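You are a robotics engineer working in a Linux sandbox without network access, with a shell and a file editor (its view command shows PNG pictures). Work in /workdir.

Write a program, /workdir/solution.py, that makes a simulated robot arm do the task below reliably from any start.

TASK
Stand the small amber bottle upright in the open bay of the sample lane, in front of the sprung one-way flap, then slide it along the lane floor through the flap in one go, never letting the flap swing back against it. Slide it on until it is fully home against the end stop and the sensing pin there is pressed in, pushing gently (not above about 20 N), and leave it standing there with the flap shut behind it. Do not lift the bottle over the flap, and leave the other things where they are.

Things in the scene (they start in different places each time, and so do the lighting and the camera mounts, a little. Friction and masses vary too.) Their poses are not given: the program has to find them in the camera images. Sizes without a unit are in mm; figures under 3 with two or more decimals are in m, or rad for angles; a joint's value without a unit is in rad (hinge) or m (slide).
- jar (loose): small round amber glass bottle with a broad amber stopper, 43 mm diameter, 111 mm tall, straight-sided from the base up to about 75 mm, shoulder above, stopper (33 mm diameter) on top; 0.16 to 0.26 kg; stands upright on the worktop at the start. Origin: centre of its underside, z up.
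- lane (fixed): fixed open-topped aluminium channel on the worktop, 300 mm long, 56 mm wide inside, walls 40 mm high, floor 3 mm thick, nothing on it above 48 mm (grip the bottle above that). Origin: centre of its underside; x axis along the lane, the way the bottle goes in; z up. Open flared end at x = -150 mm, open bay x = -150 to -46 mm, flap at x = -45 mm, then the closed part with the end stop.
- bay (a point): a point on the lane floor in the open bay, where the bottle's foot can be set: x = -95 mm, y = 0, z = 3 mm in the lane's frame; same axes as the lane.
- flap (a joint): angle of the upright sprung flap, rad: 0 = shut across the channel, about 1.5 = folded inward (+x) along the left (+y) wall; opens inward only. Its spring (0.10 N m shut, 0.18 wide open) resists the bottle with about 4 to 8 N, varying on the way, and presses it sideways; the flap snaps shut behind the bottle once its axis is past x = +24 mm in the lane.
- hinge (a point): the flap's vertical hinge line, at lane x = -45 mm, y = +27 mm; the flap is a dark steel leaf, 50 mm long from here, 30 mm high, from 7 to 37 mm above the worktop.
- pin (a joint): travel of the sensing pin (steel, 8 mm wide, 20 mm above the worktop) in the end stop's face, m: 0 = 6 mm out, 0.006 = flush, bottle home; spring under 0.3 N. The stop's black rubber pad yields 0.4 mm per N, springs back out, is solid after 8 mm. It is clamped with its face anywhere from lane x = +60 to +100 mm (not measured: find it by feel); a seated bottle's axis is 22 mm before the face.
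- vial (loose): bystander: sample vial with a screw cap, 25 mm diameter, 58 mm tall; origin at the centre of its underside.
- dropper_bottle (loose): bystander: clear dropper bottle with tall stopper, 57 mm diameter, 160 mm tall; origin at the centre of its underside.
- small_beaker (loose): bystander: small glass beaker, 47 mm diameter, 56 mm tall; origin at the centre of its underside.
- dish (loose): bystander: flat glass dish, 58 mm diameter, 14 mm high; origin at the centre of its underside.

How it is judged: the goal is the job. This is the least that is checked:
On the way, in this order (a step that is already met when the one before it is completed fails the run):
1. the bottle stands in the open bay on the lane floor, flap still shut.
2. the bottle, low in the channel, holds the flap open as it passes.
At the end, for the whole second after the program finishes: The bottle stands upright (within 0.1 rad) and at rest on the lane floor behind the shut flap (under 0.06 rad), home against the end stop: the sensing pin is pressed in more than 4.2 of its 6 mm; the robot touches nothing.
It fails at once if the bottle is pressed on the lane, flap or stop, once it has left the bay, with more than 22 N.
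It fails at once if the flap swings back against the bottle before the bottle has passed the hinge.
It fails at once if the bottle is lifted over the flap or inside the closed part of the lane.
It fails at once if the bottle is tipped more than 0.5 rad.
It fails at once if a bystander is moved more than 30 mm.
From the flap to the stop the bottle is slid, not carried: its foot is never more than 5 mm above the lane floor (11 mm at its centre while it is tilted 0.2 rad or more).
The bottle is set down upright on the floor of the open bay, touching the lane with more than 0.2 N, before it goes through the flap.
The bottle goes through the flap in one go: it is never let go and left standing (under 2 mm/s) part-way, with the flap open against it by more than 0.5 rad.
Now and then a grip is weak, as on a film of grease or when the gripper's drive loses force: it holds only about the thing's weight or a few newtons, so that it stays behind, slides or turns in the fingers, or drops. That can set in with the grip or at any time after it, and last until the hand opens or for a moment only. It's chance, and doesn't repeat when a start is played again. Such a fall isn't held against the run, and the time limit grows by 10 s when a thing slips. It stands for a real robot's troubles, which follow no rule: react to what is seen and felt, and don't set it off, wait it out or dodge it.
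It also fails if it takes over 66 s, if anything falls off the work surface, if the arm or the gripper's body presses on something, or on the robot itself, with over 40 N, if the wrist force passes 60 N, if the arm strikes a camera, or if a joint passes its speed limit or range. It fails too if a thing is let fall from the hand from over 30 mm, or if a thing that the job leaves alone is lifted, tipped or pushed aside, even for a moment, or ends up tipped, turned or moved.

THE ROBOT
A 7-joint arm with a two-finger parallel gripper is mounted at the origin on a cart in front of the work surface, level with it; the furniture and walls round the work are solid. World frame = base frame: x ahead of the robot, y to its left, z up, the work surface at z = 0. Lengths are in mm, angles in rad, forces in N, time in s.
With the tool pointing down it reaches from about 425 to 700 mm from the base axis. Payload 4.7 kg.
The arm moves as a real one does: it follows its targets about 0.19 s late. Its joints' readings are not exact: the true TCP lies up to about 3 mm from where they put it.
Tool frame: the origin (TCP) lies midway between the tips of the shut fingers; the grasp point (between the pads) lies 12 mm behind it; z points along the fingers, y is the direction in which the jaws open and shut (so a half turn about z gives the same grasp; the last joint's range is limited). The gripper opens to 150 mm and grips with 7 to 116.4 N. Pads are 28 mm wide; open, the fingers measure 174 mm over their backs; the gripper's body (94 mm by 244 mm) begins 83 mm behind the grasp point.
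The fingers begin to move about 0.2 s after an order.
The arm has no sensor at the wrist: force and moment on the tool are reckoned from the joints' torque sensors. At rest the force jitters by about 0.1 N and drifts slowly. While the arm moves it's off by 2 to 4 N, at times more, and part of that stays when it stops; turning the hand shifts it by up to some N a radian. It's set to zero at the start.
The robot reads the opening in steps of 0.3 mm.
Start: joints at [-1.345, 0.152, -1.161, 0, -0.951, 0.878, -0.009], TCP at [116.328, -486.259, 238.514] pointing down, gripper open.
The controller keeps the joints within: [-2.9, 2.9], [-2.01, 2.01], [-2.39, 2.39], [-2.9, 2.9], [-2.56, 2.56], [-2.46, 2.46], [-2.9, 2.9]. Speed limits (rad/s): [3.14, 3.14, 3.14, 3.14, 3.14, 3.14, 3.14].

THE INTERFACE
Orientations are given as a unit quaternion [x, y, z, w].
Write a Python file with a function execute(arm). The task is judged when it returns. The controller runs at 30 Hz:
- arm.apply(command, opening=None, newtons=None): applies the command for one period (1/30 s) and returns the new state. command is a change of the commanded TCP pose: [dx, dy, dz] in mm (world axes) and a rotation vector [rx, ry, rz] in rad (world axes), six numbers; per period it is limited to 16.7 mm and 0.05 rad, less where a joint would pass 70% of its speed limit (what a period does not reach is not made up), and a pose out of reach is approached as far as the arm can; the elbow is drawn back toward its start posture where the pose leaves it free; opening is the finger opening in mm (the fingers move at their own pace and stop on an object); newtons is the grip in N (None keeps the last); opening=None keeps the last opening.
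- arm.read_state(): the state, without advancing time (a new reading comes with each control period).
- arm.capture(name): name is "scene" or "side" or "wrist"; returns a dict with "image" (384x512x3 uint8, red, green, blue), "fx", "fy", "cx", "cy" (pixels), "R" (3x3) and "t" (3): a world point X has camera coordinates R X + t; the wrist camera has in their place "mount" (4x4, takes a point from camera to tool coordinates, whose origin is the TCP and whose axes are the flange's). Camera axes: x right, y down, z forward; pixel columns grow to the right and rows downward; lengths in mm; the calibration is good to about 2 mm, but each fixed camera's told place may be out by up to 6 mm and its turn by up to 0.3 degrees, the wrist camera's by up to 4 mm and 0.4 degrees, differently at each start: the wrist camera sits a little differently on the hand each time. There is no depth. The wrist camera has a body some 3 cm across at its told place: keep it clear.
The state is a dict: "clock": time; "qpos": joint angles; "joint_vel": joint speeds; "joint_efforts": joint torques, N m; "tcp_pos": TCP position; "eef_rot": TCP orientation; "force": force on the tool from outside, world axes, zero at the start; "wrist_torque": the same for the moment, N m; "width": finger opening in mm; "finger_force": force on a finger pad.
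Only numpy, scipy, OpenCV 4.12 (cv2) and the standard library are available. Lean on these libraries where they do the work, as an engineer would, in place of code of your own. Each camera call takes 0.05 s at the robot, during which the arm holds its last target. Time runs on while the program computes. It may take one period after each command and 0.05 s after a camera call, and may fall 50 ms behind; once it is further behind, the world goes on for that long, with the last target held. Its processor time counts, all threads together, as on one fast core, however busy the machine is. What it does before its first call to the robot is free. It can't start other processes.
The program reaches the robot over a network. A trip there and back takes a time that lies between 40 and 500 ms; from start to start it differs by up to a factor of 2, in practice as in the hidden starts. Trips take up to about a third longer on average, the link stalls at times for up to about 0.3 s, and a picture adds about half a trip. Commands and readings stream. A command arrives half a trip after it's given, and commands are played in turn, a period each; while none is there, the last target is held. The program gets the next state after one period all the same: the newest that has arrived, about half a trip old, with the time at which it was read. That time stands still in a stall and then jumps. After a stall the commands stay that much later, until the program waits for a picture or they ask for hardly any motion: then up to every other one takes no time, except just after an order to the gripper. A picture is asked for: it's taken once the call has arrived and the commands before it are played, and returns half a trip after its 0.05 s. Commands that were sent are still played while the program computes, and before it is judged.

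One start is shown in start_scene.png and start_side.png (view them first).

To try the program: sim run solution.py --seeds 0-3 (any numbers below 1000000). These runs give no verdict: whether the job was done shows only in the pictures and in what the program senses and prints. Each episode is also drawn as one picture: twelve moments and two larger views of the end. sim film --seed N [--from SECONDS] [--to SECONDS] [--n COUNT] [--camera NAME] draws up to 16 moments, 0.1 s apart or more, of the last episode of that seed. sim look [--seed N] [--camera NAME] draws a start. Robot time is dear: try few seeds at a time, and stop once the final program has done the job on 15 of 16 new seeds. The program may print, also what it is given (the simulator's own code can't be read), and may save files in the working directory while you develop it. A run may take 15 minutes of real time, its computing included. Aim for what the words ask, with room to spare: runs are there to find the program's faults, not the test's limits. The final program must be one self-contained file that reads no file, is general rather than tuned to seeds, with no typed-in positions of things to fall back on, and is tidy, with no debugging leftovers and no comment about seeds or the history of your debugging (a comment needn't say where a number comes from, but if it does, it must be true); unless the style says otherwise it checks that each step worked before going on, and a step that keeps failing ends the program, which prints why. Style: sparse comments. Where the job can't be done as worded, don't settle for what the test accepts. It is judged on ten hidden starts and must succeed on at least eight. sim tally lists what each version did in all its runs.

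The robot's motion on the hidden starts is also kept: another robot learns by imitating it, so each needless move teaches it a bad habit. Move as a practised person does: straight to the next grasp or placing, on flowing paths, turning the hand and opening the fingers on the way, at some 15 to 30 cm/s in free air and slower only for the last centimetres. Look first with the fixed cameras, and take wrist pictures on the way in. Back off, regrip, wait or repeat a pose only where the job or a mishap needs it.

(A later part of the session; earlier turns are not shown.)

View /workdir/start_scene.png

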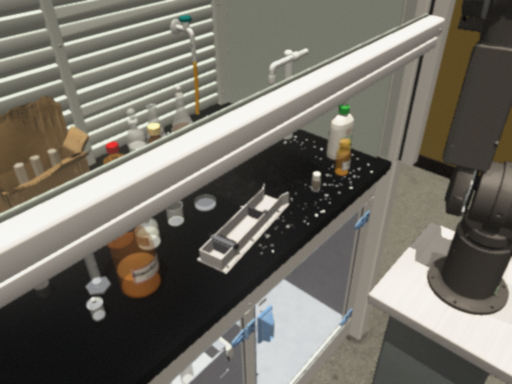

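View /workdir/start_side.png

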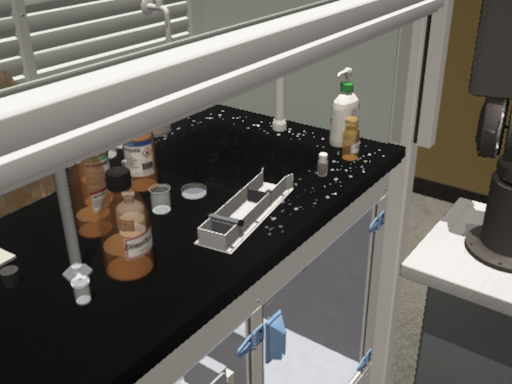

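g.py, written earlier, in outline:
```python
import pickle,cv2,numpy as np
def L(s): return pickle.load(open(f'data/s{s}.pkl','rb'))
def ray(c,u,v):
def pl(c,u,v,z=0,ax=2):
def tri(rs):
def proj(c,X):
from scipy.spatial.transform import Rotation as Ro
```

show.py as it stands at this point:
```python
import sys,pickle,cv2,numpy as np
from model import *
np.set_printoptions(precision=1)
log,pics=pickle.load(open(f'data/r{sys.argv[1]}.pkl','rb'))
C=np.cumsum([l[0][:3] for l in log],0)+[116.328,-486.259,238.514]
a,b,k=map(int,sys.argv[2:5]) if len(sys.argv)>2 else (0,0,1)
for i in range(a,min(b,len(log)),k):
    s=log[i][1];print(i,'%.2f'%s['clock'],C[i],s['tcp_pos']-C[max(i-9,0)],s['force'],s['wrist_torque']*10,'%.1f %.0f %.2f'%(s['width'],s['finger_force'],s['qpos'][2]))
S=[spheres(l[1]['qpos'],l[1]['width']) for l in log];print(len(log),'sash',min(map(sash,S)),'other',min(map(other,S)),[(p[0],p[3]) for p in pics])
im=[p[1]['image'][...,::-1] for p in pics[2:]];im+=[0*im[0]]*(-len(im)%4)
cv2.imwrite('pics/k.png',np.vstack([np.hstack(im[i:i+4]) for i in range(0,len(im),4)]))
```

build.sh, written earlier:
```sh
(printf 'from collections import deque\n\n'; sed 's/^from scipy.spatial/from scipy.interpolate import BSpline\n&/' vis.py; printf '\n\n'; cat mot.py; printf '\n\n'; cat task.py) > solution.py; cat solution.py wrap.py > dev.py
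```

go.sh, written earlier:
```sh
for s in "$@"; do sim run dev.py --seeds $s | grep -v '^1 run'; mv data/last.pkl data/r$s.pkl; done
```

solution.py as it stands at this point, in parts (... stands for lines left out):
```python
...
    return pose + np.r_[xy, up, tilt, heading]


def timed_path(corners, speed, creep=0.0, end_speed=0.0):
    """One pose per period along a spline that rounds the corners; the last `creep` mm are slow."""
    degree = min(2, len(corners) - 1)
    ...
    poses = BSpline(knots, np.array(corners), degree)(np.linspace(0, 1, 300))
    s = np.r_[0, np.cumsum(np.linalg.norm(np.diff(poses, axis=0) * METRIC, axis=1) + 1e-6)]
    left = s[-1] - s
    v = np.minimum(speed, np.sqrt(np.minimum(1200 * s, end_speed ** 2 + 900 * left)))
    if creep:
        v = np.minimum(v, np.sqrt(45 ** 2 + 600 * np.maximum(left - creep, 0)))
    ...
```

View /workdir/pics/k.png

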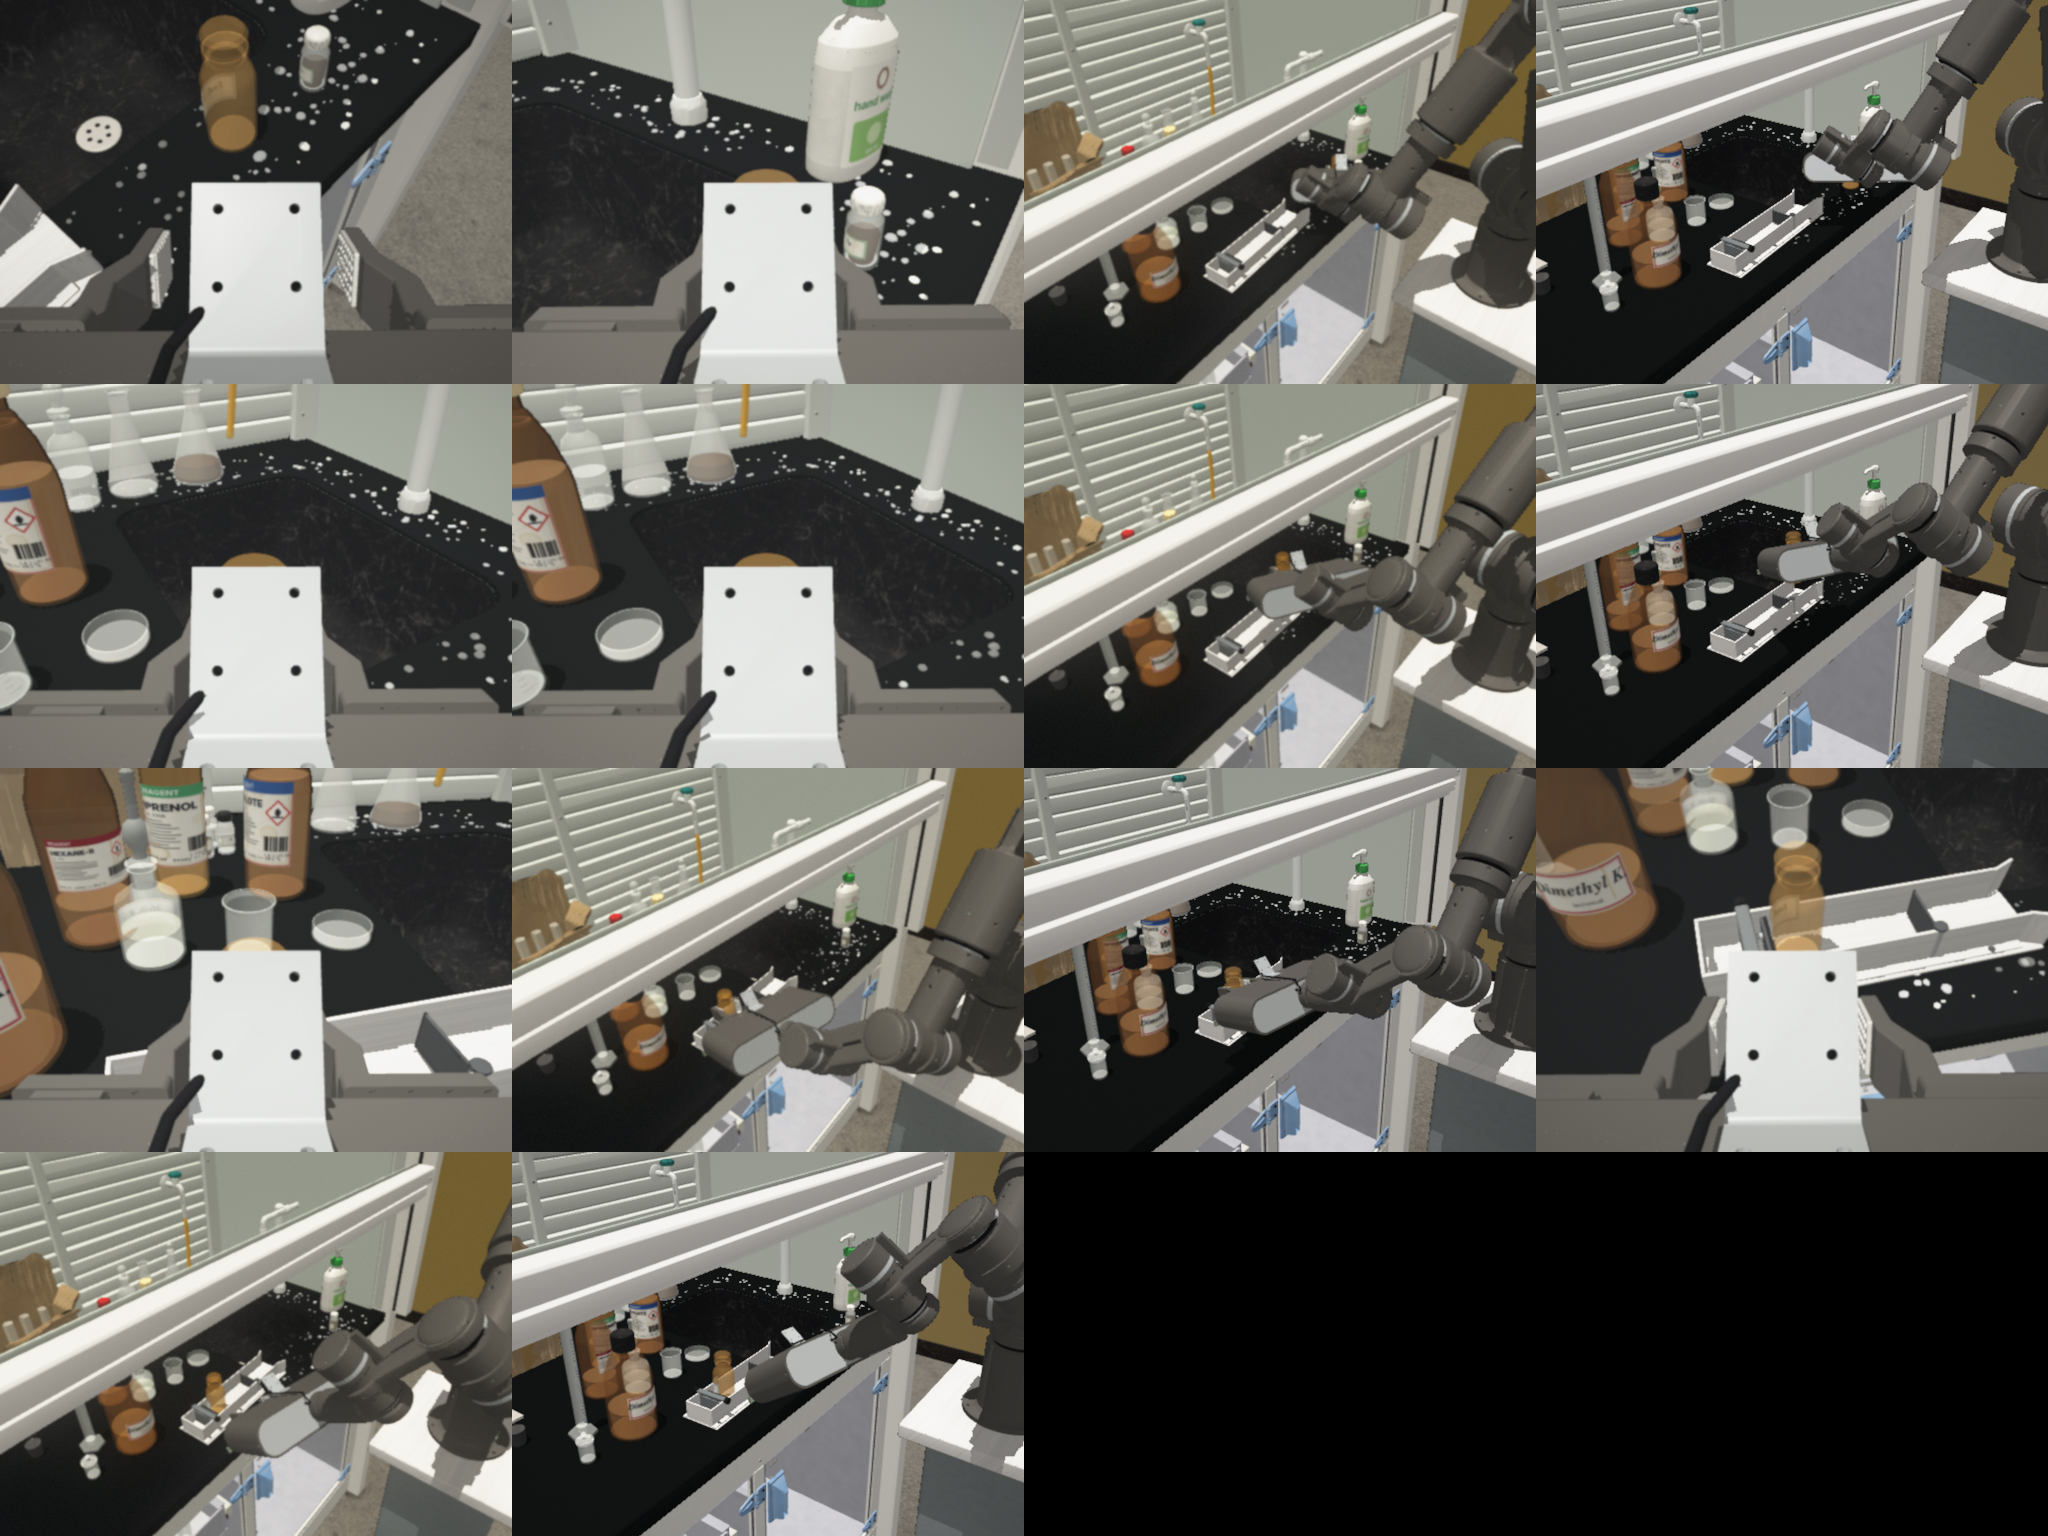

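```bash
cd /workdir; cat >> vis.py <<'E'


# Holes in the hand's bracket as seen from the told wrist mount, and their distance from the lens.
BRACKET_HOLES = np.array([[214.0, 207.0], [290.0, 207.0], [213.0, 285.0], [291.0, 285.0]])
BRACKET_DEPTH = 95


def wrist_view(shot, state):
    """The wrist picture with the hand masked and the mount corrected from where the bracket appears."""
    grey = cv2.cvtColor(shot["image"], cv2.COLOR_RGB2GRAY).astype(np.float32)
    dots = cv2.GaussianBlur(grey, (0, 0), 6) - cv2.GaussianBlur(grey, (0, 0), 2.5)
    shifts = grid(*[np.arange(-32, 32.1, 0.5)] * 2)
    shift = shifts[View.sample(dots, BRACKET_HOLES + shifts[:, None]).min(1).argmax()]
    u, v = (BRACKET_HOLES[:2].mean(0) + shift).astype(int)
    hidden = np.zeros(grey.shape, bool)
    hidden[v - 29:, u - 68:u + 69] = True
    hidden[v + 15:] = True
    mount = shot["mount"]
    eye = mount[:3, 3] - mount[:3, :2] @ shift * BRACKET_DEPTH / shot["fx"]
    turn = Rotation.from_quat(state["eef_rot"]).as_matrix()
    R = (turn @ mount[:3, :3]).T
    return View(shot, R, -R @ (state["tcp_pos"] + turn @ eye), hidden)
E
cat > task.py <<'E'
class Hand:
    def __init__(self, arm):
        self.arm = arm
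        self.target = np.r_[START_TCP + [0, 0, GRIP_DEPTH], 0, np.arctan2(START_TCP[1], START_TCP[0])]
        self.positions, self.forces = [], []
        self.stale = 0
        self.held_width = None
        self.slipped = False
        self.record(arm.read_state())

    def record(self, state):
        self.state, self.width = state, state["width"]
        self.position = state["tcp_pos"] - Rotation.from_quat(state["eef_rot"]).apply([0, 0, GRIP_DEPTH])
        self.positions.append(self.position)
        self.forces.append(state["force"])
        if self.held_width is not None:
            self.slipped |= abs(self.width - self.held_width) > 1.3 or state["finger_force"] < GRIP_FORCE / 3

    def force(self):
        return np.mean(self.forces[-3:], axis=0)

    def step(self, pose=None, opening=None):
        pose = self.target if pose is None else pose
        (p0, r0), (p1, r1) = tool_frame(self.target), tool_frame(pose)
        state = self.arm.apply(np.r_[p1 - p0, (r1 * r0.inv()).as_rotvec()], opening, GRIP_FORCE)
        self.target = pose.copy()
        self.stale = 0 if state["clock"] > self.state["clock"] else self.stale + 1
        if not self.stale:
            self.record(state)

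    def move(self, corners, speed, creep=0.0, start_speed=0.0, end_speed=0.0, until=None, feeling=False):
        """Follow a path; True if `until` cut it short. A feeling move holds while no readings arrive."""
        for pose in timed_path([self.target, *corners], speed, creep, start_speed, end_speed):
            self.step(pose)
            while feeling and 3 < self.stale < 60:
                self.step()
            if until and until():
                return True
            if np.linalg.norm(self.force()) > 35:
                self.step(np.r_[self.position, self.target[3:]])
                raise Failure("the hand ran into something")
        return False

    def wait(self, seconds, until=None):
        for _ in range(round(seconds / DT)):
            self.step()
            if until and until():
                return True
        return False

    def travel(self, periods=3):
        return np.abs(self.position - self.positions[-1 - periods])

    def arrive(self, tolerance):
        return self.wait(1.2, lambda: np.linalg.norm(self.position - self.target[:3]) < tolerance)

    def look(self):
        self.wait(0.8, lambda: not self.stale and self.travel(1).max() < 2.0)
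        shot = self.arm.capture("wrist")
        self.record(self.arm.read_state())
        return wrist_view(shot, self.state)

    def close(self):
        """True if the fingers have closed on the bottle's body."""
        self.step(opening=0)
        self.wait(0.3)
        self.wait(0.8, lambda: self.state["finger_force"] > 0.9 * GRIP_FORCE)
        self.wait(2 * DT)
        self.held_width, self.slipped = self.width, False
        return abs(self.width - 2 * JAR_RADIUS) < 4.5

    def open(self, opening):
        self.held_width = None
        self.step(opening=opening)
        if not self.wait(1.5, lambda: self.width > min(opening - 2, 2 * JAR_RADIUS + 8)):
            raise Failure("the fingers did not open")


# ---------------------------------------------------------------- task

GRIP_FORCE = 70
GRIP_HEIGHT = 69
OPENING = 78
FLOOR, WALL_HEIGHT = 3, 40
# Places of the bottle's axis along the lane.
BAY, FLAP_FOLDED, FLAP_CLEARED, FARTHEST_HOME = -95, 8, 24, 78
PAD_GIVE = 0.4
TRIES = 3


class Lane:
    def __init__(self, pose):
        self.pose = pose
        self.along, self.across = direction(pose[2]), direction(pose[2] + np.pi / 2)

    def point(self, x):
        return self.pose[:2] + x * self.along

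    def x(self, points):
        return (np.asarray(points)[..., :2] - self.pose[:2]) @ self.along

    def holds(self, xy):
        return abs(self.x(xy)) < 150 and abs((xy - self.pose[:2]) @ self.across) < 20

    def slid(self, pose, x):
        return pose + np.r_[(x - self.x(pose)) * self.along, 0, 0, 0]


def survey(arm):
    views = [View(shot, shot["R"], shot["t"]) for shot in map(arm.capture, ("scene", "side"))]
    found = []
    for name, find in (("bottle", find_jar), ("lane", find_lane)):
        fits = sorted((f for f in map(find, views) if f[1] > 0.25), key=lambda f: -f[1])
        if not fits:
            raise Failure(f"the fixed cameras do not show the {name}")
        limits = [35, 35, 0.1][:len(fits[0][0])]
        found.append(np.mean([p for p, _ in fits if (np.abs(p - fits[0][0]) < limits).all()], axis=0))
    return found


def viewpoint(xy):
    return shifted(side_grip(xy, GRIP_HEIGHT), back=134, left=-40, up=32, tilt=-0.42, heading=0.12)


def swing_in(hand, xy):
    """Round the hood's side post and under the sash, then measure the bottle from close by."""
    view = viewpoint(xy)
    hand.step(opening=OPENING)
    hand.move([shifted(hand.target, back=162, left=-15, up=-87, tilt=0.36, heading=-0.53),
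               shifted(view, left=-106, up=-20, tilt=-0.48, heading=-0.25), view], 300)
    xy, score = fit_jar(hand.look(), xy, (8, 4, 2, 1, 0.5, 0.25))
    if score < 0.12:
        raise Failure("the wrist camera does not show the bottle")
    return xy


def find_again(hand, near):
    hand.open(OPENING)
    hand.move([shifted(hand.target, back=70, up=10), viewpoint(near)], 200)
    view = hand.look()
    xy, score = fit_jar(view, find_jar(view)[0], (4, 2, 1, 0.5, 0.25))
    if score < 0.17:
        raise Failure("the bottle slipped from the hand and is not to be seen standing")
    return xy


def grasp(hand, xy, floor):
    grip = side_grip(xy, floor + GRIP_HEIGHT)
    hand.move([shifted(grip, back=72, up=25, tilt=-0.04), grip], 200, creep=8)
    if not hand.arrive(4):
        raise Failure("the hand cannot reach the bottle")
    return hand.close()


def regrip(hand):
    """Let the bottle settle on the lane floor and take it afresh at the proper height."""
    for _ in range(TRIES):
        hand.open(2 * JAR_RADIUS + 16)
        hand.move([np.r_[hand.target[:2], FLOOR + GRIP_HEIGHT, hand.target[3:]]], 100)
        hand.arrive(3)
        if hand.close():
            hand.step(shifted(hand.target, up=-1))
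            if not hand.slipped:
                return
    raise Failure("no firm grip on the bottle in the lane")


def lower(hand, floor, start_speed=0.0):
    """Lower the bottle until its foot bears on something; returns how much too early that was."""
    def landed():
        rise = hand.force()[2] - np.median(hand.forces[-20:-6], axis=0)[2]
        return rise > 8 or rise > 3.5 and hand.travel()[2] < 0.8

    def at(height):
        return np.r_[hand.target[:2], floor + GRIP_HEIGHT + height, hand.target[3:]]

    if not (hand.move([at(4)], 50, start_speed=start_speed, end_speed=15, until=landed, feeling=True)
            or hand.move([at(-16)], 15, start_speed=15, until=landed, feeling=True)):
        raise Failure("the bottle's foot found no floor")
    early = hand.position[2] - floor - GRIP_HEIGHT
    hand.move([at(early - 1)], 200, start_speed=200, end_speed=200)
    return early


def carry(hand, lane):
    """Lift the bottle over the vial and the lane's wall and stand it in the bay; False if it got away."""
    start = hand.target
    bay = side_grip(lane.point(BAY), FLOOR + GRIP_HEIGHT)

    def left_behind():
        return hand.slipped and np.linalg.norm(hand.position[:2] - start[:2]) < 15

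    def dropped():
        return hand.width < 15

    # Straight up at first, so that fingers which slide off leave the bottle standing.
    path = [shifted(start, up=35), shifted(start, up=80), shifted(0.7 * start + 0.3 * bay, up=78),
            shifted(0.15 * start + 0.85 * bay, up=72), shifted(bay, up=64), shifted(bay, up=46)]
    if hand.move(path, 240, end_speed=50, until=lambda: left_behind() or dropped()):
        if left_behind():
            hand.move([np.r_[start[:2], hand.target[2], start[3:]]], 200)
            hand.wait(0.5, dropped)
            if not dropped():
                lower(hand, 0)
        return False
    for nudge in (0, 5, -10, 14, -18):
        if nudge:
            lane.pose[:2] += nudge * lane.across
            hand.move([shifted(hand.target, up=12), side_grip(lane.point(BAY), hand.target[2] + 12)], 60)
            hand.arrive(2)
        early = lower(hand, FLOOR, start_speed=0 if nudge else 50)
        if hand.slipped or early < WALL_HEIGHT - 12:
            if hand.slipped or early > 4:
                regrip(hand)
            return True
    raise Failure("the bottle keeps landing on the lane's wall")


def pass_flap(hand, lane):
    if hand.slipped:
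        regrip(hand)
    past = lane.slid(side_grip(lane.point(FLAP_CLEARED), hand.target[2]), FLAP_FOLDED)
    free = np.median(hand.forces[-25:], axis=0)
    if hand.move([past], 45, end_speed=16, until=lambda: (free - hand.force())[:2] @ lane.along > 16):
        hand.step(lane.slid(hand.target, lane.x(hand.position) + 5))
        raise Failure("the bottle jammed at the flap")


def feel_stop(hand, lane):
    """Slide on until the pad pushes back; returns where along the lane the bottle just touches it."""
    def push():
        xs = lane.x(hand.positions[-45:])
        drag = -np.array(hand.forces[-45:])[:, :2] @ lane.along
        free = drag[(xs < xs[-1] - 2.5) & (xs > xs[-1] - 14)]
        return drag[-3:].mean() - np.median(free if len(free) > 3 else drag)

    def stopped():
        return lane.x(hand.position) > FLAP_CLEARED and push() > 5.5

    if not hand.move([lane.slid(hand.target, FARTHEST_HOME + 28)], 16, start_speed=16, until=stopped, feeling=True):
        raise Failure("no end stop was felt")
    return lane.x(hand.positions[-2]) - PAD_GIVE * push()


def ease_off(hand, lane, home):
    """Unload the pad, so that it cannot throw the bottle back; True once the bottle rests against it."""
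    def resting():
        return -0.2 < lane.x(hand.position) - home < 1.3 and hand.travel(4).max() < 0.25

    hand.move([lane.slid(hand.target, home)], 60, start_speed=60)
    hand.wait(0.3)
    for _ in range(5):
        if hand.wait(0.45, resting):
            return True
        error = lane.x(hand.position) - (home + 0.6)
        hand.step(lane.slid(hand.target, lane.x(hand.target) - np.clip(error, -1.5, 1.5)))
    return False


def let_go(hand, lane):
    """Open gently and draw back; returns how far short of its place the bottle is then seen."""
    left_at = hand.position[:2]
    hand.held_width = None
    for opening in hand.width + np.linspace(0.5, 5, 10):
        hand.step(opening=opening)
    hand.open(2 * JAR_RADIUS + 22)
    hand.move([shifted(hand.target, back=105, up=25)], 180)
    xy, score = fit_jar(hand.look(), left_at, (2, 1, 0.5, 0.25))
    print("seen", xy - left_at, score, (left_at - xy) @ direction(hand.target[4] + np.pi / 2))  #dev
    if score < 0.06:
        raise Failure("the bottle is not seen standing at the stop")
    return (left_at - xy) @ direction(hand.target[4] + np.pi / 2)


def seat(hand, lane):
    for _ in range(TRIES):
        home = feel_stop(hand, lane)
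        rests = ease_off(hand, lane, home)
        print("home", home, rests, lane.x(hand.position), lane.x(hand.target), hand.slipped)  #dev
        seated = hand.target
        if rests and not hand.slipped:
            if let_go(hand, lane) < 3.5:
                return
            hand.move([seated], 150, creep=8)
        regrip(hand)
    raise Failure("the bottle does not stay home against the stop")


def load_bottle(arm):
    rough, lane_pose = survey(arm)
    hand = Hand(arm)
    jar = swing_in(hand, rough)
    # Most of the fixed cameras' error at the bottle is shared by the lane, which is nearer to them.
    lane = Lane(lane_pose + np.r_[(jar - rough) * [0.8, 0.65], 0])
    print("jar", rough, jar, lane.pose)  #dev
    for _ in range(TRIES):
        in_lane = lane.holds(jar)
        if grasp(hand, jar, FLOOR if in_lane else 0) and (in_lane or carry(hand, lane)):
            break
        jar = find_again(hand, hand.position[:2])
    else:
        raise Failure("the bottle keeps slipping from the hand")
    print("down", hand.target[2], hand.slipped)  #dev
    pass_flap(hand, lane)
    seat(hand, lane)


def execute(arm):
    try:
        load_bottle(arm)
    except Failure as failure:
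        print(f"Stopped: {failure}.")
    else:
        print("The bottle is home against the stop.")
E
python3 - <<'E'
s=open('mot.py').read()
s=s.replace("creep=0.0, end_speed=0.0):","creep=0.0, start_speed=0.0, end_speed=0.0):").replace("np.minimum(1200 * s,","np.minimum(start_speed ** 2 + 1200 * s,")
open('mot.py','w').write(s)
s=open('wrap.py').read()
s+='''
_seat=seat
def seat(hand,lane):
    _seat(hand,lane);print('t_done',hand.state['clock'],len(hand.arm.log))
    j=shifted(hand.target,back=-105)[:2]+21*lane.along
    eye=j+105*lane.across;h=hand.target[4]-.1
    hand.move([np.r_[eye+70*direction(h)+25*lane.across,88,.78,h]],100);hand.wait(.6);hand.look()
'''
open('wrap.py','w').write(s)
E
cat > end.py <<'E'
import sys
from g import *
import solution as S
o=[]
for s in sys.argv[1:]:
    log,pics=pickle.load(open(f'data/r{s}.pkl','rb'))
    held=[l[1] for l in log if l[1]['finger_force']>40][-1];p=held['tcp_pos']-Ro.from_quat(held['eef_rot']).apply([0,-20,14]);p[2]=25
    v=S.wrist_view(pics[-1][1],pics[-1][2]);u=v.project(p)
    im=cv2.resize(cv2.getRectSubPix(pics[-1][1]['image'][...,::-1].copy(),(80,80),tuple(u)),None,fx=6,fy=6,interpolation=2);cv2.putText(im,s,(5,25),0,.9,(0,255,0),2);o.append(im)
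o+=[0*o[0]]*(-len(o)%4)
cv2.imwrite('pics/e.png',np.vstack([np.hstack(o[i:i+4]) for i in range(0,len(o),4)]))
E
sed -i 's#> solution.py; cat solution.py wrap.py > dev.py#> full.py; grep -v "\#dev" full.py > solution.py; cat full.py wrap.py > dev.py#' build.sh
sh build.sh; sh go.sh 1 2; python3 show.py 2;python3 show.py 1 160 1000 4; python3 end.py 1 2
```

View /workdir/pics/k.png

View /workdir/pics/e.png

```text
seed 1: ran (28.79 s, 0.12 s of it while the program computed)
  peaks (forces smoothed over 0.04 s; joint_speed as a share of its limit): {'wrist_N': 12.41, 'joint_speed': 0.52}
  printed:
    jar [ 434.  -201.5] [ 438.   -208.75] [510.088 188.552   1.731]
    down 71.03447865688418 False
    home 57.55121402746707 True 58.84998075323164 55.78024611894751 False
    seen [-5.   -3.75] 0.24144797 4.753689602984898
    home 55.22294246901775 True 56.46060014505954 55.22294246901774 False
    seen [-5.25 -1.5 ] 0.24077399 2.613008090419749
    t_done 25.2167 728
    The bottle is home against the stop.
seed 1 drawn, picture: /workdir/pics/film_17_1.png
seed 2: stopped at 2.58 s: the arm or the gripper's body pressed on something with over 40 N (2.58 s, 0.1 s of it while the program computed)
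  peaks (forces smoothed over 0.04 s; joint_speed as a share of its limit): {'wrist_N': 44.64, 'joint_speed': 0.52}
  printed:
    Stopped: the hand ran into something.
seed 2 drawn, picture: /workdir/pics/film_18_2.png
66 sash 50.4099726820865 other 51.95459742711456 [('scene', 0), ('side', 0)]
160 5.95 [ 444.5 -220.2  104. ] [1.5 1.3 0.9] [-2.2  9.9  0.1] [28.9 13.8  4.5] 41.7 70 -2.38
164 6.08 [ 446.  -215.4  133.8] [1.9 1.7 5. ] [-1.1  8.1  1.1] [26.9 11.9  1.8] 41.7 70 -2.37
168 6.22 [ 454.2 -188.5  143.2] [2.2 1.8 7.2] [-3.   8.4  1. ] [26.3 13.3  2.2] 41.7 70 -2.37
172 6.35 [ 462.9 -159.8  143.5] [4.2 8.7 1.7] [-4.   5.3  2.2] [21.9 13.3  0.9] 41.7 70 -2.35
176 6.48 [ 471.6 -131.   143. ] [ 4.   7.4 -2.9] [-0.4  5.8  1.8] [22.1 11.3  0.9] 41.7 70 -2.35
180 6.61 [ 480.3 -102.3  142.4] [ 3.7  5.1 -2.8] [-2.1  6.9  1.9] [23.  13.9  1.6] 41.7 70 -2.34
184 6.75 [488.9 -73.5 141.7] [ 4.1  6.6 -1.1] [-2.9  6.6  1.7] [22.2 16.   1.8] 41.7 70 -2.33
188 6.88 [497.5 -44.7 141. ] [3.4 5.2 1.2] [-2.4  7.5  2.1] [21.7 15.9  1.4] 41.7 70 -2.32
192 7.02 [506.1 -15.8 140.2] [2.2 4.7 0.3] [-1.6  6.1  2.3] [20.3 16.3  1.7] 41.7 70 -2.31
196 7.15 [514.7  13.1 139. ] [ 0.4  3.5 -1.4] [-3.8  7.   1.6] [20.7 19.2  1.2] 41.7 70 -2.30
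200 7.28 [523.2  41.9 137.4] [ 1.   3.9 -0.9] [-4.3  6.9  2.3] [19.5 20.2  2.1] 41.7 70 -2.28
204 7.42 [530.7  67.5 134.6] [ 1.5  4.4 -0.7] [-5.3  7.1  1.9] [18.6 21.5  2.2] 41.7 70 -2.27
208 7.55 [535.6  84.2 126.4] [ 1.5  3.8 -0.3] [-4.1  7.2  2. ] [17.7 21.4  2.2] 41.7 70 -2.25
212 7.68 [536.9  88.7 115.1] [ 0.6  2.1 -0.7] [-2.5  7.   3.6] [16.8 20.   1.9] 41.7 70 -2.24
216 7.82 [537.   88.8 108.4] [-1.   3.6 -2.6] [-6.5  9.7  4.9] [16.5 21.6  3.2] 41.7 70 -2.23
220 7.95 [537.   88.8 102. ] [-1.   1.  -0.8] [-2.6  6.3  2.8] [16.3 22.2  1.6] 41.7 70 -2.23
224 8.08 [537.   88.8  95.5] [ 0.1  4.  -0.8] [-3.6  7.9  4.3] [17.3 22.1  1.8] 41.7 70 -2.23
228 8.22 [537.   88.8  89.1] [ 0.9  4.6 -0.7] [-3.2  8.9  3.2] [17.6 21.8  1.7] 41.7 70 -2.23
232 8.35 [537.   88.8  82.7] [ 0.8  2.9 -0.6] [-4.3  7.2  3.6] [16.6 22.5  1.6] 41.7 70 -2.23
236 8.48 [537.   88.8  76.3] [ 0.5  1.4 -0.9] [-4.   8.3  3.9] [17.5 22.2  1.8] 41.7 70 -2.24
240 8.62 [537.   88.8  71.2] [ 0.3  0.6 -1.1] [-4.8  8.6  3.4] [17.7 22.9  1.9] 41.7 70 -2.24
244 8.75 [537.   88.8  69.2] [ 0.2  0.4 -1.1] [-4.1  8.6  3.3] [17.7 22.7  1.8] 41.7 70 -2.24
248 8.88 [537.   88.8  67.3] [0.1 0.2 0.4] [-4.7  8.4  4.2] [17.8 22.9  1.8] 41.7 70 -2.24
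252 9.01 [537.   88.8  65.3] [0.1 0.1 0.1] [-4.4  8.5  3.1] [17.5 22.5  1.8] 41.7 70 -2.24
256 9.15 [537.   88.8  63.3] [ 0.1  0.1 -0.2] [-3.8  7.2  4. ] [16.6 22.3  1.6] 41.7 70 -2.24
260 9.28 [537.   88.8  61.3] [ 0.3 -0.3  1.5] [-6.2  8.6  8.2] [13.5 15.8  0.7] 41.7 70 -2.24
264 9.41 [536.6  91.3  66.2] [ 0.6 -0.5  3.5] [-8.8  9.4 12.7] [10.1  9.7  0. ] 41.7 70 -2.24
268 9.55 [535.8  96.6  66.2] [ 0.7 -0.6  5.5] [-8.2  9.2 12.4] [10.6 10.2  0.2] 41.7 70 -2.24
272 9.68 [535.1 102.   66.2] [ 0.3 -1.4  1.1] [-5.5  7.5  9.9] [10.9 11.6 -1.2] 41.7 70 -2.24
276 9.82 [534.3 107.3  66.2] [ 0.6 -6.1  1.2] [-4.2  7.5  8.1] [12.6 14.2  0.8] 41.7 70 -2.25
280 9.95 [533.5 112.7  66.2] [ 0.7 -9.8  1.2] [-4.6  3.7  6.1] [ 8.9 13.4 -3.1] 41.7 70 -2.25
284 10.08 [532.8 118.   66.2] [ 0.7 -5.2  1.2] [-2.1  4.1  7.5] [ 7.9 12.1 -3. ] 41.7 70 -2.25
288 10.22 [532.  123.4  66.2] [ 0.4 -2.2  1.1] [-1.6  3.6  6.4] [ 6.4 10.9 -3.5] 41.7 70 -2.26
292 10.35 [531.2 128.7  66.2] [ 0.2 -1.3  1.1] [-3.   3.5  7.3] [ 6.8 12.  -3.3] 41.7 70 -2.26
296 10.48 [530.4 134.1  66.2] [-0.  -2.5  1.2] [0.6 1.5 7.5] [ 5.9 10.3 -7.6] 41.7 70 -2.26
300 10.62 [529.6 139.5  66.2] [-0.  -2.9  1.2] [-0.   1.6  5.7] [ 4.3 11.1 -8.7] 41.7 70 -2.27
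304 10.75 [528.9 144.8  66.2] [-0.3 -4.5  1.3] [-1.4 -1.6  5.9] [  1.   12.5 -13.5] 41.7 70 -2.27
308 10.88 [528.1 150.2  66.2] [-0.5 -6.3  1.3] [ 0.3 -3.   6.1] [ -0.1  11.4 -16.4] 41.7 70 -2.28
312 11.02 [527.3 155.5  66.2] [-0.2 -5.8  1.3] [ 1.2 -1.3  5.1] [  1.1  11.2 -13.7] 41.7 70 -2.28
316 11.15 [526.5 160.9  66.2] [-0.  -5.8  1.4] [ 1.9 -2.6  3.8] [  0.2  11.  -12.7] 41.7 70 -2.28
320 11.28 [525.7 166.3  66.2] [ 0.2 -4.7  1.3] [ 1.3 -2.5  4.5] [ 0.4 11.3 -9.4] 41.7 70 -2.28
324 11.42 [524.9 171.6  66.2] [ 0.4 -3.7  1.3] [ 2.5 -0.1  5.2] [ 2.6  9.9 -7.3] 41.7 70 -2.29
328 11.54 [524.1 177.   66.2] [ 0.5 -3.5  1.3] [2.3 0.7 5.1] [ 3.1  9.9 -6.4] 41.7 70 -2.29
332 11.68 [523.3 182.3  66.2] [ 0.5 -2.6  1.3] [1.1 0.3 4.5] [ 2.6 11.  -5.4] 41.7 70 -2.29
336 11.82 [522.5 187.7  66.2] [ 0.5 -2.3  1.2] [0.  0.9 4.5] [ 2.9 11.7 -5. ] 41.7 70 -2.29
340 11.95 [521.8 192.9  66.2] [ 0.5 -2.1  1.2] [0.5 0.9 5.3] [ 2.8 11.  -4.9] 41.7 70 -2.29
344 12.08 [521.4 195.1  66.2] [ 0.6 -1.9  1.2] [0.2 1.  6.3] [ 3.1 11.3 -4.8] 41.7 70 -2.30
348 12.22 [521.1 197.2  66.2] [ 0.7 -2.8  1.2] [0.4 2.5 5.8] [ 4.3 11.3 -4.6] 41.7 70 -2.30
352 12.35 [520.7 199.3  66.2] [ 0.4 -3.2  1.2] [0.1 1.8 7.2] [ 3.7 10.3 -3.9] 41.7 70 -2.30
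356 12.48 [520.4 201.4  66.2] [ 0.1 -3.5  1.2] [-0.4  2.5  8.3] [ 4.1  9.6 -4. ] 41.7 70 -2.30
360 12.62 [520.  203.5  66.2] [ 0.2 -0.9  1.2] [-1.4  6.   7.2] [ 8.3 14.4  0. ] 41.7 70 -2.29
364 12.75 [519.7 205.6  66.2] [0.3 0.1 1. ] [-2.4  5.   9.5] [ 7.6  9.6 -0.4] 41.7 70 -2.28
368 12.88 [519.4 207.7  66.2] [0.4 0.8 1. ] [-1.4  5.6  8.5] [ 6.8  9.4 -0.1] 41.7 70 -2.28
372 13.02 [519.  209.8  66.2] [0.4 1.3 1. ] [-1.4  5.2  8.8] [ 6.2 10.1 -0.3] 41.7 70 -2.27
376 13.15 [518.7 211.9  66.2] [0.3 1.2 1. ] [-2.1  4.6  8.3] [ 6.2  9.1 -2. ] 41.4 70 -2.27
380 13.28 [518.3 214.   66.2] [0.3 0.3 1.1] [-2.8  4.6  8.8] [ 5.5  9.8 -3.9] 41.4 70 -2.26
384 13.42 [518.  216.1  66.2] [ 0.2 -0.1  1.1] [-3.3  3.9  9.5] [ 4.7 10.6 -4.8] 41.4 70 -2.26
388 13.55 [517.7 218.2  66.2] [ 0.2 -0.2  1.1] [-2.7  4.8  9.2] [ 5.4 10.5 -5. ] 41.4 70 -2.25
392 13.68 [517.3 220.3  66.2] [ 0.2 -0.2  1.1] [-3.2  4.3  9. ] [ 4.8 10.3 -5.2] 41.4 70 -2.24
396 13.82 [517.  222.4  66.2] [ 0.2 -0.2  1.1] [-2.5  4.5  7.8] [ 4.5  9.8 -5.3] 41.4 70 -2.24
400 13.95 [516.6 224.5  66.2] [ 0.2 -0.2  1.1] [-3.8  4.8  7.3] [ 4.6 10.7 -5. ] 41.4 70 -2.23
404 14.07 [516.3 226.6  66.2] [ 0.2 -0.4  1.1] [-3.7  5.1  8.1] [ 4.9 10.8 -5. ] 41.4 70 -2.23
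408 14.22 [516.  228.7  66.2] [ 0.2 -0.3  1.1] [-2.7  4.9  7.8] [ 5.  10.  -5.1] 41.4 70 -2.22
412 14.35 [515.6 230.8  66.2] [ 0.2 -0.3  1.1] [-3.9  4.2  8.3] [ 4.5 11.  -5. ] 41.4 70 -2.22
416 14.48 [515.3 232.9  66.2] [ 0.2 -0.3  1.1] [-5.   4.4  7.3] [ 4.2 11.8 -4.8] 41.4 70 -2.21
420 14.62 [514.9 235.   66.2] [ 0.2 -0.3  1.1] [-4.2  4.9  7.3] [ 4.7 11.2 -4.9] 41.4 70 -2.21
424 14.75 [514.6 237.1  66.2] [ 0.2 -0.3  1.1] [-3.7  4.3  7.9] [ 4.7 11.  -4.9] 41.4 70 -2.20
428 14.88 [514.3 239.2  66.2] [ 0.2 -0.3  1.1] [-4.   5.1  7.8] [ 5.2 11.  -4.9] 41.4 70 -2.20
432 15.02 [513.9 241.3  66.2] [ 0.2 -0.4  1.1] [-4.1  3.6  8.2] [ 4.1 11.3 -5.1] 41.4 70 -2.19
436 15.15 [513.6 243.4  66.2] [ 0.3 -0.5  1.1] [-4.9  2.7  8.5] [ 3.3 11.8 -5. ] 41.4 70 -2.19
440 15.28 [513.3 245.5  66.2] [ 0.3 -0.5  1. ] [-4.5  3.5  7.2] [ 3.8 11.6 -5.1] 41.4 70 -2.18
444 15.42 [512.9 247.6  66.2] [ 0.3 -0.9  1.1] [-3.5  2.3  7.4] [ 2.6 11.5 -6.8] 41.4 70 -2.18
448 15.55 [512.6 249.7  66.2] [ 0.3 -2.2  1.1] [-3.   0.7  6.6] [ 1.3 12.  -9.6] 41.4 70 -2.17
452 15.68 [512.2 251.8  66.2] [ 0.4 -3.5  1.2] [-3.  -0.5  6. ] [ -0.3  12.6 -12.1] 41.4 70 -2.17
456 15.82 [511.9 253.9  66.2] [ 0.5 -4.8  1.2] [-2.9 -1.6  5.2] [ -1.3  13.2 -14.8] 41.4 70 -2.17
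460 15.95 [512.3 251.3  66.2] [ 0.6 -6.2  1.3] [-3.4 -3.1  5.2] [ -2.6  14.1 -17.4] 41.4 70 -2.16
464 16.08 [513.4 244.4  66.2] [ 0.7 -7.6  1.3] [-3.4 -4.2  6. ] [ -3.8  13.8 -18.8] 41.4 70 -2.16
468 16.22 [513.7 242.5  66.2] [ 0.6 -7.5  1.3] [-2.6 -2.5  7.9] [ -2.1   9.9 -15.4] 41.4 70 -2.16
472 16.35 [513.7 242.5  66.2] [-0.3 -1.   1. ] [-3.3  1.7  9.8] [ 2.8  5.6 -7.5] 41.4 70 -2.17
476 16.48 [513.7 242.5  66.2] [-0.7  1.6  0.8] [-4.3  2.3 10.9] [ 3.5  5.6 -5.9] 41.4 70 -2.18
480 16.62 [513.7 242.5  66.2] [-0.6  1.5  0.8] [-4.4  3.4 11.1] [ 4.3  5.7 -5.2] 41.4 70 -2.18
484 16.75 [513.7 242.5  66.2] [-0.6  1.5  0.8] [-4.7  3.3 11.3] [ 4.3  5.9 -5.2] 41.4 70 -2.18
488 16.88 [513.7 242.5  66.2] [-0.6  1.5  0.8] [-4.6  3.  10.9] [ 4.3  5.8 -5.2] 41.4 70 -2.18
492 17.02 [513.9 241.5  66.2] [-0.6  1.5  0.8] [-4.8  3.1 11. ] [ 4.1  6.  -5.2] 41.4 70 -2.18
496 17.15 [513.9 241.5  66.2] [-0.6  1.4  0.7] [-4.8  3.6 11.3] [ 4.8  6.  -4.6] 41.4 70 -2.18
500 17.28 [513.9 241.5  66.2] [-0.7  2.3  0.7] [-5.1  4.3 11.7] [ 5.5  6.  -3.7] 41.4 70 -2.19
504 17.42 [513.9 241.5  66.2] [-0.7  2.3  0.7] [-5.4  4.5 11.5] [ 5.5  6.  -3.8] 41.4 70 -2.19
508 17.55 [514.  240.7  66.2] [-0.6  2.3  0.7] [-5.4  4.3 11.5] [ 5.4  6.1 -3.7] 41.4 70 -2.19
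512 17.68 [514.  240.7  66.2] [-0.6  2.3  0.7] [-5.8  4.8 11.4] [ 6.1  5.8 -2.8] 41.4 70 -2.19
516 17.82 [514.  240.7  66.2] [-0.7  3.   0.7] [-5.9  5.4 11.7] [ 6.8  5.9 -2.3] 41.4 70 -2.19
520 17.95 [514.  240.7  66.2] [-0.7  3.   0.7] [-5.9  5.7 11.9] [ 6.7  5.9 -2.3] 41.4 70 -2.19
524 18.08 [514.  240.7  66.2] [-0.7  2.9  0.7] [-6.   5.2 11.8] [ 6.6  6.2 -2.2] 41.7 27 -2.19
528 18.22 [514.  240.7  66.2] [-1.4  3.  -1.7] [-5.7  3.2  7.6] [ 6.5 17.  -4.4] 43.8 1 -2.19
532 18.35 [514.  240.7  66.2] [-1.5  3.3 -2.8] [-4.8  5.2  7.1] [ 8.5 19.   0.2] 45.6 0 -2.19
536 18.48 [513.7 240.8  66.3] [-1.   2.9 -2. ] [-5.7  6.5  6. ] [ 9.3 20.2  1.7] 60.1 0 -2.20
540 18.62 [506.4 242.4  68.1] [-0.5  1.3 -1. ] [-5.2  7.1  4.9] [ 9.7 20.3  1.5] 64.8 0 -2.20
544 18.75 [489.3 246.3  72.3] [-0.6  0.6  0.8] [-3.3  5.3  4. ] [ 8.8 19.1  0.4] 65.0 0 -2.20
548 18.88 [466.9 251.3  77.7] [-3.6  2.   0.8] [-2.2  5.   4.8] [ 8.3 18.1  0.7] 65.0 0 -2.20
552 19.02 [444.5 256.3  83.2] [-5.2  3.   0.8] [-3.3  5.9  4.3] [ 8.7 18.6  1.1] 65.0 0 -2.20
556 19.15 [426.2 260.4  87.7] [-3.6  3.3  0.6] [-4.3  7.1  4.8] [ 9.8 19.2  1.6] 65.0 0 -2.20
560 19.27 [415.2 262.9  90.4] [-1.3  1.8 -0.5] [-1.7  6.8  3.3] [ 9.1 16.9  0.6] 65.0 0 -2.20
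564 19.42 [411.6 263.7  91.2] [-2.   2.  -1.8] [-3.7  6.1  3.3] [ 8.9 18.6  0.1] 65.0 0 -2.20
568 19.55 [411.6 263.7  91.2] [-0.9  2.3 -1.6] [-4.4  6.2  4.6] [ 8.7 18.2  0.4] 65.0 0 -2.20
572 19.87 [416.4 262.6  90.1] [-0.2  0.1 -0.3] [-4.7  6.5  3.4] [ 8.9 19.6  1.3] 65.0 0 -2.19
576 20.00 [430.9 259.4  86.5] [ 0.1  0.  -0.3] [-5.6  7.3  3.3] [ 9.2 20.   1.8] 65.0 0 -2.19
580 20.12 [449.5 255.2  82. ] [ 2.5 -3.1  1.8] [-6.5  6.6  4.2] [ 9.9 20.  -0.2] 65.0 0 -2.19
584 20.27 [468.1 251.   77.5] [4.9 1.3 2.6] [-6.   7.4  3.4] [ 9.3 20.6  2.1] 65.0 0 -2.19
588 20.40 [485.5 247.1  73.2] [3.9 1.1 3.2] [-5.3  8.5  3.8] [10.9 19.8  1.6] 65.0 0 -2.20
592 20.53 [498.4 244.2  70.1] [3.6 1.1 3.6] [-4.   7.3  6.2] [10.4 19.1  1.5] 65.0 0 -2.20
596 20.67 [506.4 242.4  68.1] [2.4 0.9 4.2] [-4.3  6.   5.8] [ 9.2 19.4  1.7] 65.0 0 -2.20
600 20.79 [512.  241.2  66.7] [ 1.6 -1.1  4.1] [-5.7  7.4  6.2] [10.1 20.6  2. ] 65.0 0 -2.20
604 20.93 [514.  240.7  66.2] [ 2.3 -3.7  2.5] [-5.8  7.2  4.3] [10.4 20.4  1.1] 65.0 0 -2.20
608 21.07 [514.  240.7  67.2] [ 1.3 -1.9  1.1] [-4.6  6.4  5.2] [ 9.5 19.6  1.3] 65.0 0 -2.20
612 21.20 [514.  240.7  67.2] [-0.5 -0.5  0.8] [-3.7  6.3  4.1] [ 8.9 19.   1.2] 64.8 0 -2.20
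616 21.33 [514.  240.7  67.2] [-0.2 -0.  -0.2] [-4.3  6.7  4.7] [ 9.3 19.3  1.2] 59.3 0 -2.20
620 21.47 [514.  240.7  67.2] [-0.3  0.2 -0.9] [-4.6  6.6  5. ] [ 9.5 19.3  1.3] 50.2 0 -2.20
624 21.60 [514.  240.7  67.2] [-0.2  0.2 -1. ] [-4.6  6.6  6.8] [ 8.8 15.9  0.9] 41.4 70 -2.20
628 21.73 [513.8 242.3  66.2] [-0.1  0.2 -1. ] [-5.7  5.8  8.7] [ 7.3 13.9 -0.8] 41.4 70 -2.20
632 21.87 [513.4 244.4  66.2] [-0.1  0.2 -1. ] [-5.9  5.7  8.7] [ 7.2 14.  -1.1] 41.4 70 -2.20
636 22.00 [513.1 246.5  66.2] [ 0.  -0.8 -0. ] [-5.4  5.7  8.2] [ 7.4 14.5 -0.8] 41.4 70 -2.20
640 22.13 [512.8 248.6  66.2] [ 0.3 -2.9 -0. ] [-5.9  6.3  8.9] [ 7.3 12.6  0.1] 41.4 70 -2.20
644 22.26 [512.4 250.7  66.2] [ 0.9 -4.6  0.1] [-6.6  3.4  7.7] [ 4.4 16.9 -6.3] 41.4 70 -2.20
648 22.40 [512.1 252.8  66.2] [ 1.  -6.2  0.2] [-6.3  1.3  7.2] [  2.3  17.9 -10.7] 41.4 70 -2.20
652 22.53 [512.1 252.6  66.2] [ 1.1 -7.5  0.2] [-6.  -0.1  7. ] [  1.   18.2 -13.4] 41.4 70 -2.19
656 22.67 [513.3 245.3  66.2] [ 1.2 -8.8  0.3] [-5.9 -1.1  6.7] [ -0.   18.7 -16. ] 41.4 70 -2.19
660 22.80 [514.1 240.4  66.2] [  1.5 -10.8   0.3] [-5.9 -1.   7.9] [ -0.5  16.2 -16.5] 41.4 70 -2.19
664 22.93 [514.1 240.2  66.2] [ 0.6 -4.6  0.1] [-4.7  7.4  8.6] [ 9.8 14.5 -1.3] 41.4 70 -2.19
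668 23.07 [514.1 240.2  66.2] [-0.2  0.7  0. ] [-5.4 10.2  8.8] [11.6 15.5  2.2] 41.4 70 -2.20
672 23.20 [514.1 240.2  66.2] [-0.4  1.2  0. ] [-4.6 10.3  8.7] [11.7 15.   2.7] 41.4 70 -2.21
676 23.33 [514.1 240.2  66.2] [-0.4  1.2 -0. ] [-4.3 10.1  8.7] [11.6 14.5  3. ] 41.4 70 -2.21
680 23.47 [514.1 240.2  66.2] [-0.3  1.  -0. ] [-4.  10.3  8.5] [11.8 14.4  3.2] 41.4 70 -2.21
684 23.60 [514.1 240.2  66.2] [-0.4  1.  -0. ] [-4.  10.3  8.5] [11.8 14.2  3.2] 42.2 7 -2.21
688 23.73 [514.1 240.2  66.2] [-0.5  0.3 -1. ] [-4.   8.9  5.9] [11.7 18.8  0.9] 44.0 0 -2.21
692 23.87 [514.1 240.2  66.2] [-0.3  0.  -0.9] [-3.9  8.3  6.1] [11.2 18.6  0.8] 46.4 0 -2.21
696 24.00 [512.9 240.5  66.5] [-0.3  0.4 -1.1] [-3.7  9.   5.4] [11.4 18.7  1.1] 62.7 0 -2.21
700 24.13 [503.1 242.7  68.9] [-0.3  0.6 -1.1] [-4.1  8.4  5. ] [11.2 19.1  1.1] 64.8 0 -2.21
704 24.27 [483.8 247.   73.6] [-0.3  0.   0.9] [-3.9  9.2  5.7] [11.4 18.7  2.1] 65.0 0 -2.21
708 24.40 [461.4 252.   79.1] [-3.9  1.4 -0.1] [-3.4  9.2  2.5] [11.3 19.4  1.7] 65.0 0 -2.21
712 24.53 [439.4 257.   84.4] [-4.5  2.2  0.6] [-2.6  7.9  4.5] [10.4 18.   1.1] 65.0 0 -2.22
716 24.66 [422.9 260.7  88.5] [-1.7  2.2  0.1] [-3.1  8.3  4.2] [10.6 18.1  1.3] 65.0 0 -2.22
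720 24.80 [413.7 262.7  90.7] [-1.9  1.3 -0.6] [-4.3  7.6  4.8] [10.  18.9  1. ] 65.0 0 -2.22
724 24.93 [411.7 263.2  91.2] [-2.3  2.7 -2.1] [-4.8  7.4  4.4] [ 9.4 17.4 -0.2] 65.0 0 -2.22
728 25.25 [411.8 263.   91.2] [-3.3  1.   0.2] [-2.8  9.   5.1] [11.5 18.   0.8] 65.0 0 -2.21
732 25.38 [414.1 259.9  90.2] [ 0.1 -0.1 -0.3] [-2.7  8.9  4.7] [11.4 17.9  0.9] 65.0 0 -2.20
736 25.52 [418.  254.7  88.7] [ 0.  -0.8  0.4] [-3.9 10.2  3.2] [11.9 19.1  1.7] 65.0 0 -2.20
740 25.65 [421.9 249.5  87.1] [ 1.  -2.8  1. ] [-4.3  9.1  3.6] [11.5 19.3  1.3] 65.0 0 -2.20
744 25.78 [425.8 244.3  85.6] [ 1.  -3.9  2.1] [-3.6  9.4  5.4] [12.1 18.2  0.6] 65.0 0 -2.20
748 25.92 [429.7 239.2  84.1] [ 0.9 -4.5  2. ] [-4.5  9.6  4.5] [12.3 18.7  0.6] 65.0 0 -2.19
752 26.05 [433.5 234.   82.6] [ 0.7 -5.   1.7] [-2.6  6.7  4.5] [ 9.8 16.6  0. ] 65.0 0 -2.18
756 26.18 [437.3 228.9  81.1] [ 0.5 -5.5  1.3] [-4.4  9.2  3.8] [11.6 17.5  0. ] 65.0 0 -2.17
760 26.32 [441.  223.8  79.7] [ 0.2 -5.9  0.9] [-1.3  8.3  5. ] [11.3 14.8 -1.1] 65.0 0 -2.15
764 26.45 [444.3 219.4  78.5] [-0.1 -6.3  0.4] [-3.3  7.2  5. ] [10.3 15.9 -0.6] 65.0 0 -2.13
768 26.58 [445.4 217.9  78. ] [-0.5 -6.6  0.1] [-1.9  7.3  4.9] [10.2 14.3 -1.2] 65.0 0 -2.11
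772 26.72 [445.4 217.9  78. ] [-0.5 -7.2  0.5] [-2.   8.3  5.6] [11.  14.  -1.3] 65.0 0 -2.09
776 26.85 [445.4 217.9  78. ] [ 0.3 -9.6  0.5] [-2.9  4.8  6.2] [ 8.8 14.4 -3.1] 65.0 0 -2.08
780 26.98 [445.4 217.9  78. ] [ 0.5 -3.5  0. ] [-1.7  6.   3.6] [ 8.4 12.8 -0.8] 65.0 0 -2.08
784 27.12 [445.4 217.9  78. ] [ 0.3 -0.4 -0.3] [-0.8  5.3  4.6] [ 8.1 12.7 -1.2] 65.0 0 -2.08
788 sash 33.470318692666666 other 48.52254757716513 [('scene', 0), ('side', 0), ('wrist', 81), ('wrist', 569), ('wrist', 728), ('wrist', 788)]
Traceback (most recent call last):
  File "/workdir/show.py", line 10, in <module>
    im=[p[1]['image'][...,::-1] for p in pics[2:]];im+=[0*im[0]]*(-len(im)%4)
                                                          ~~^^^
IndexError: list index out of range
Traceback (most recent call last):
  File "/workdir/end.py", line 7, in <module>
    held=[l[1] for l in log if l[1]['finger_force']>40][-1];p=held['tcp_pos']-Ro.from_quat(held['eef_rot']).apply([0,-20,14]);p[2]=25
         ~~~~~~~~~~~~~~~~~~~~~~~~~~~~~~~~~~~~~~~~~~~~~~^^^^
IndexError: list index out of range
```

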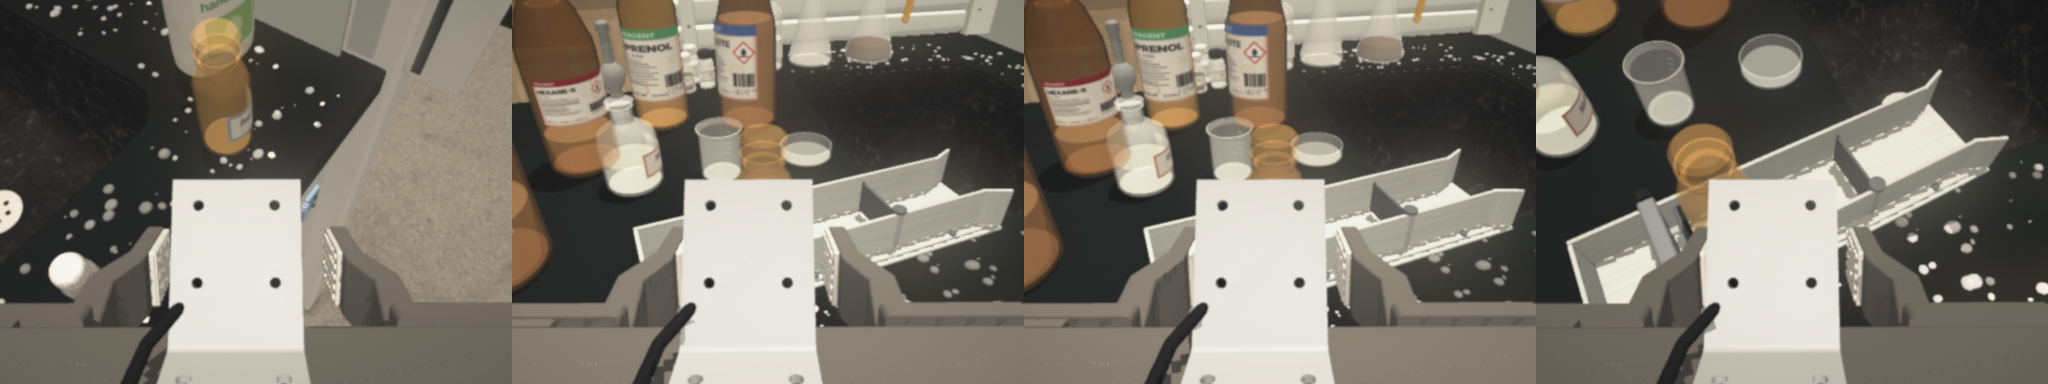

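```text
The path /workdir/pics/e.png does not exist. Please provide a valid path.
```

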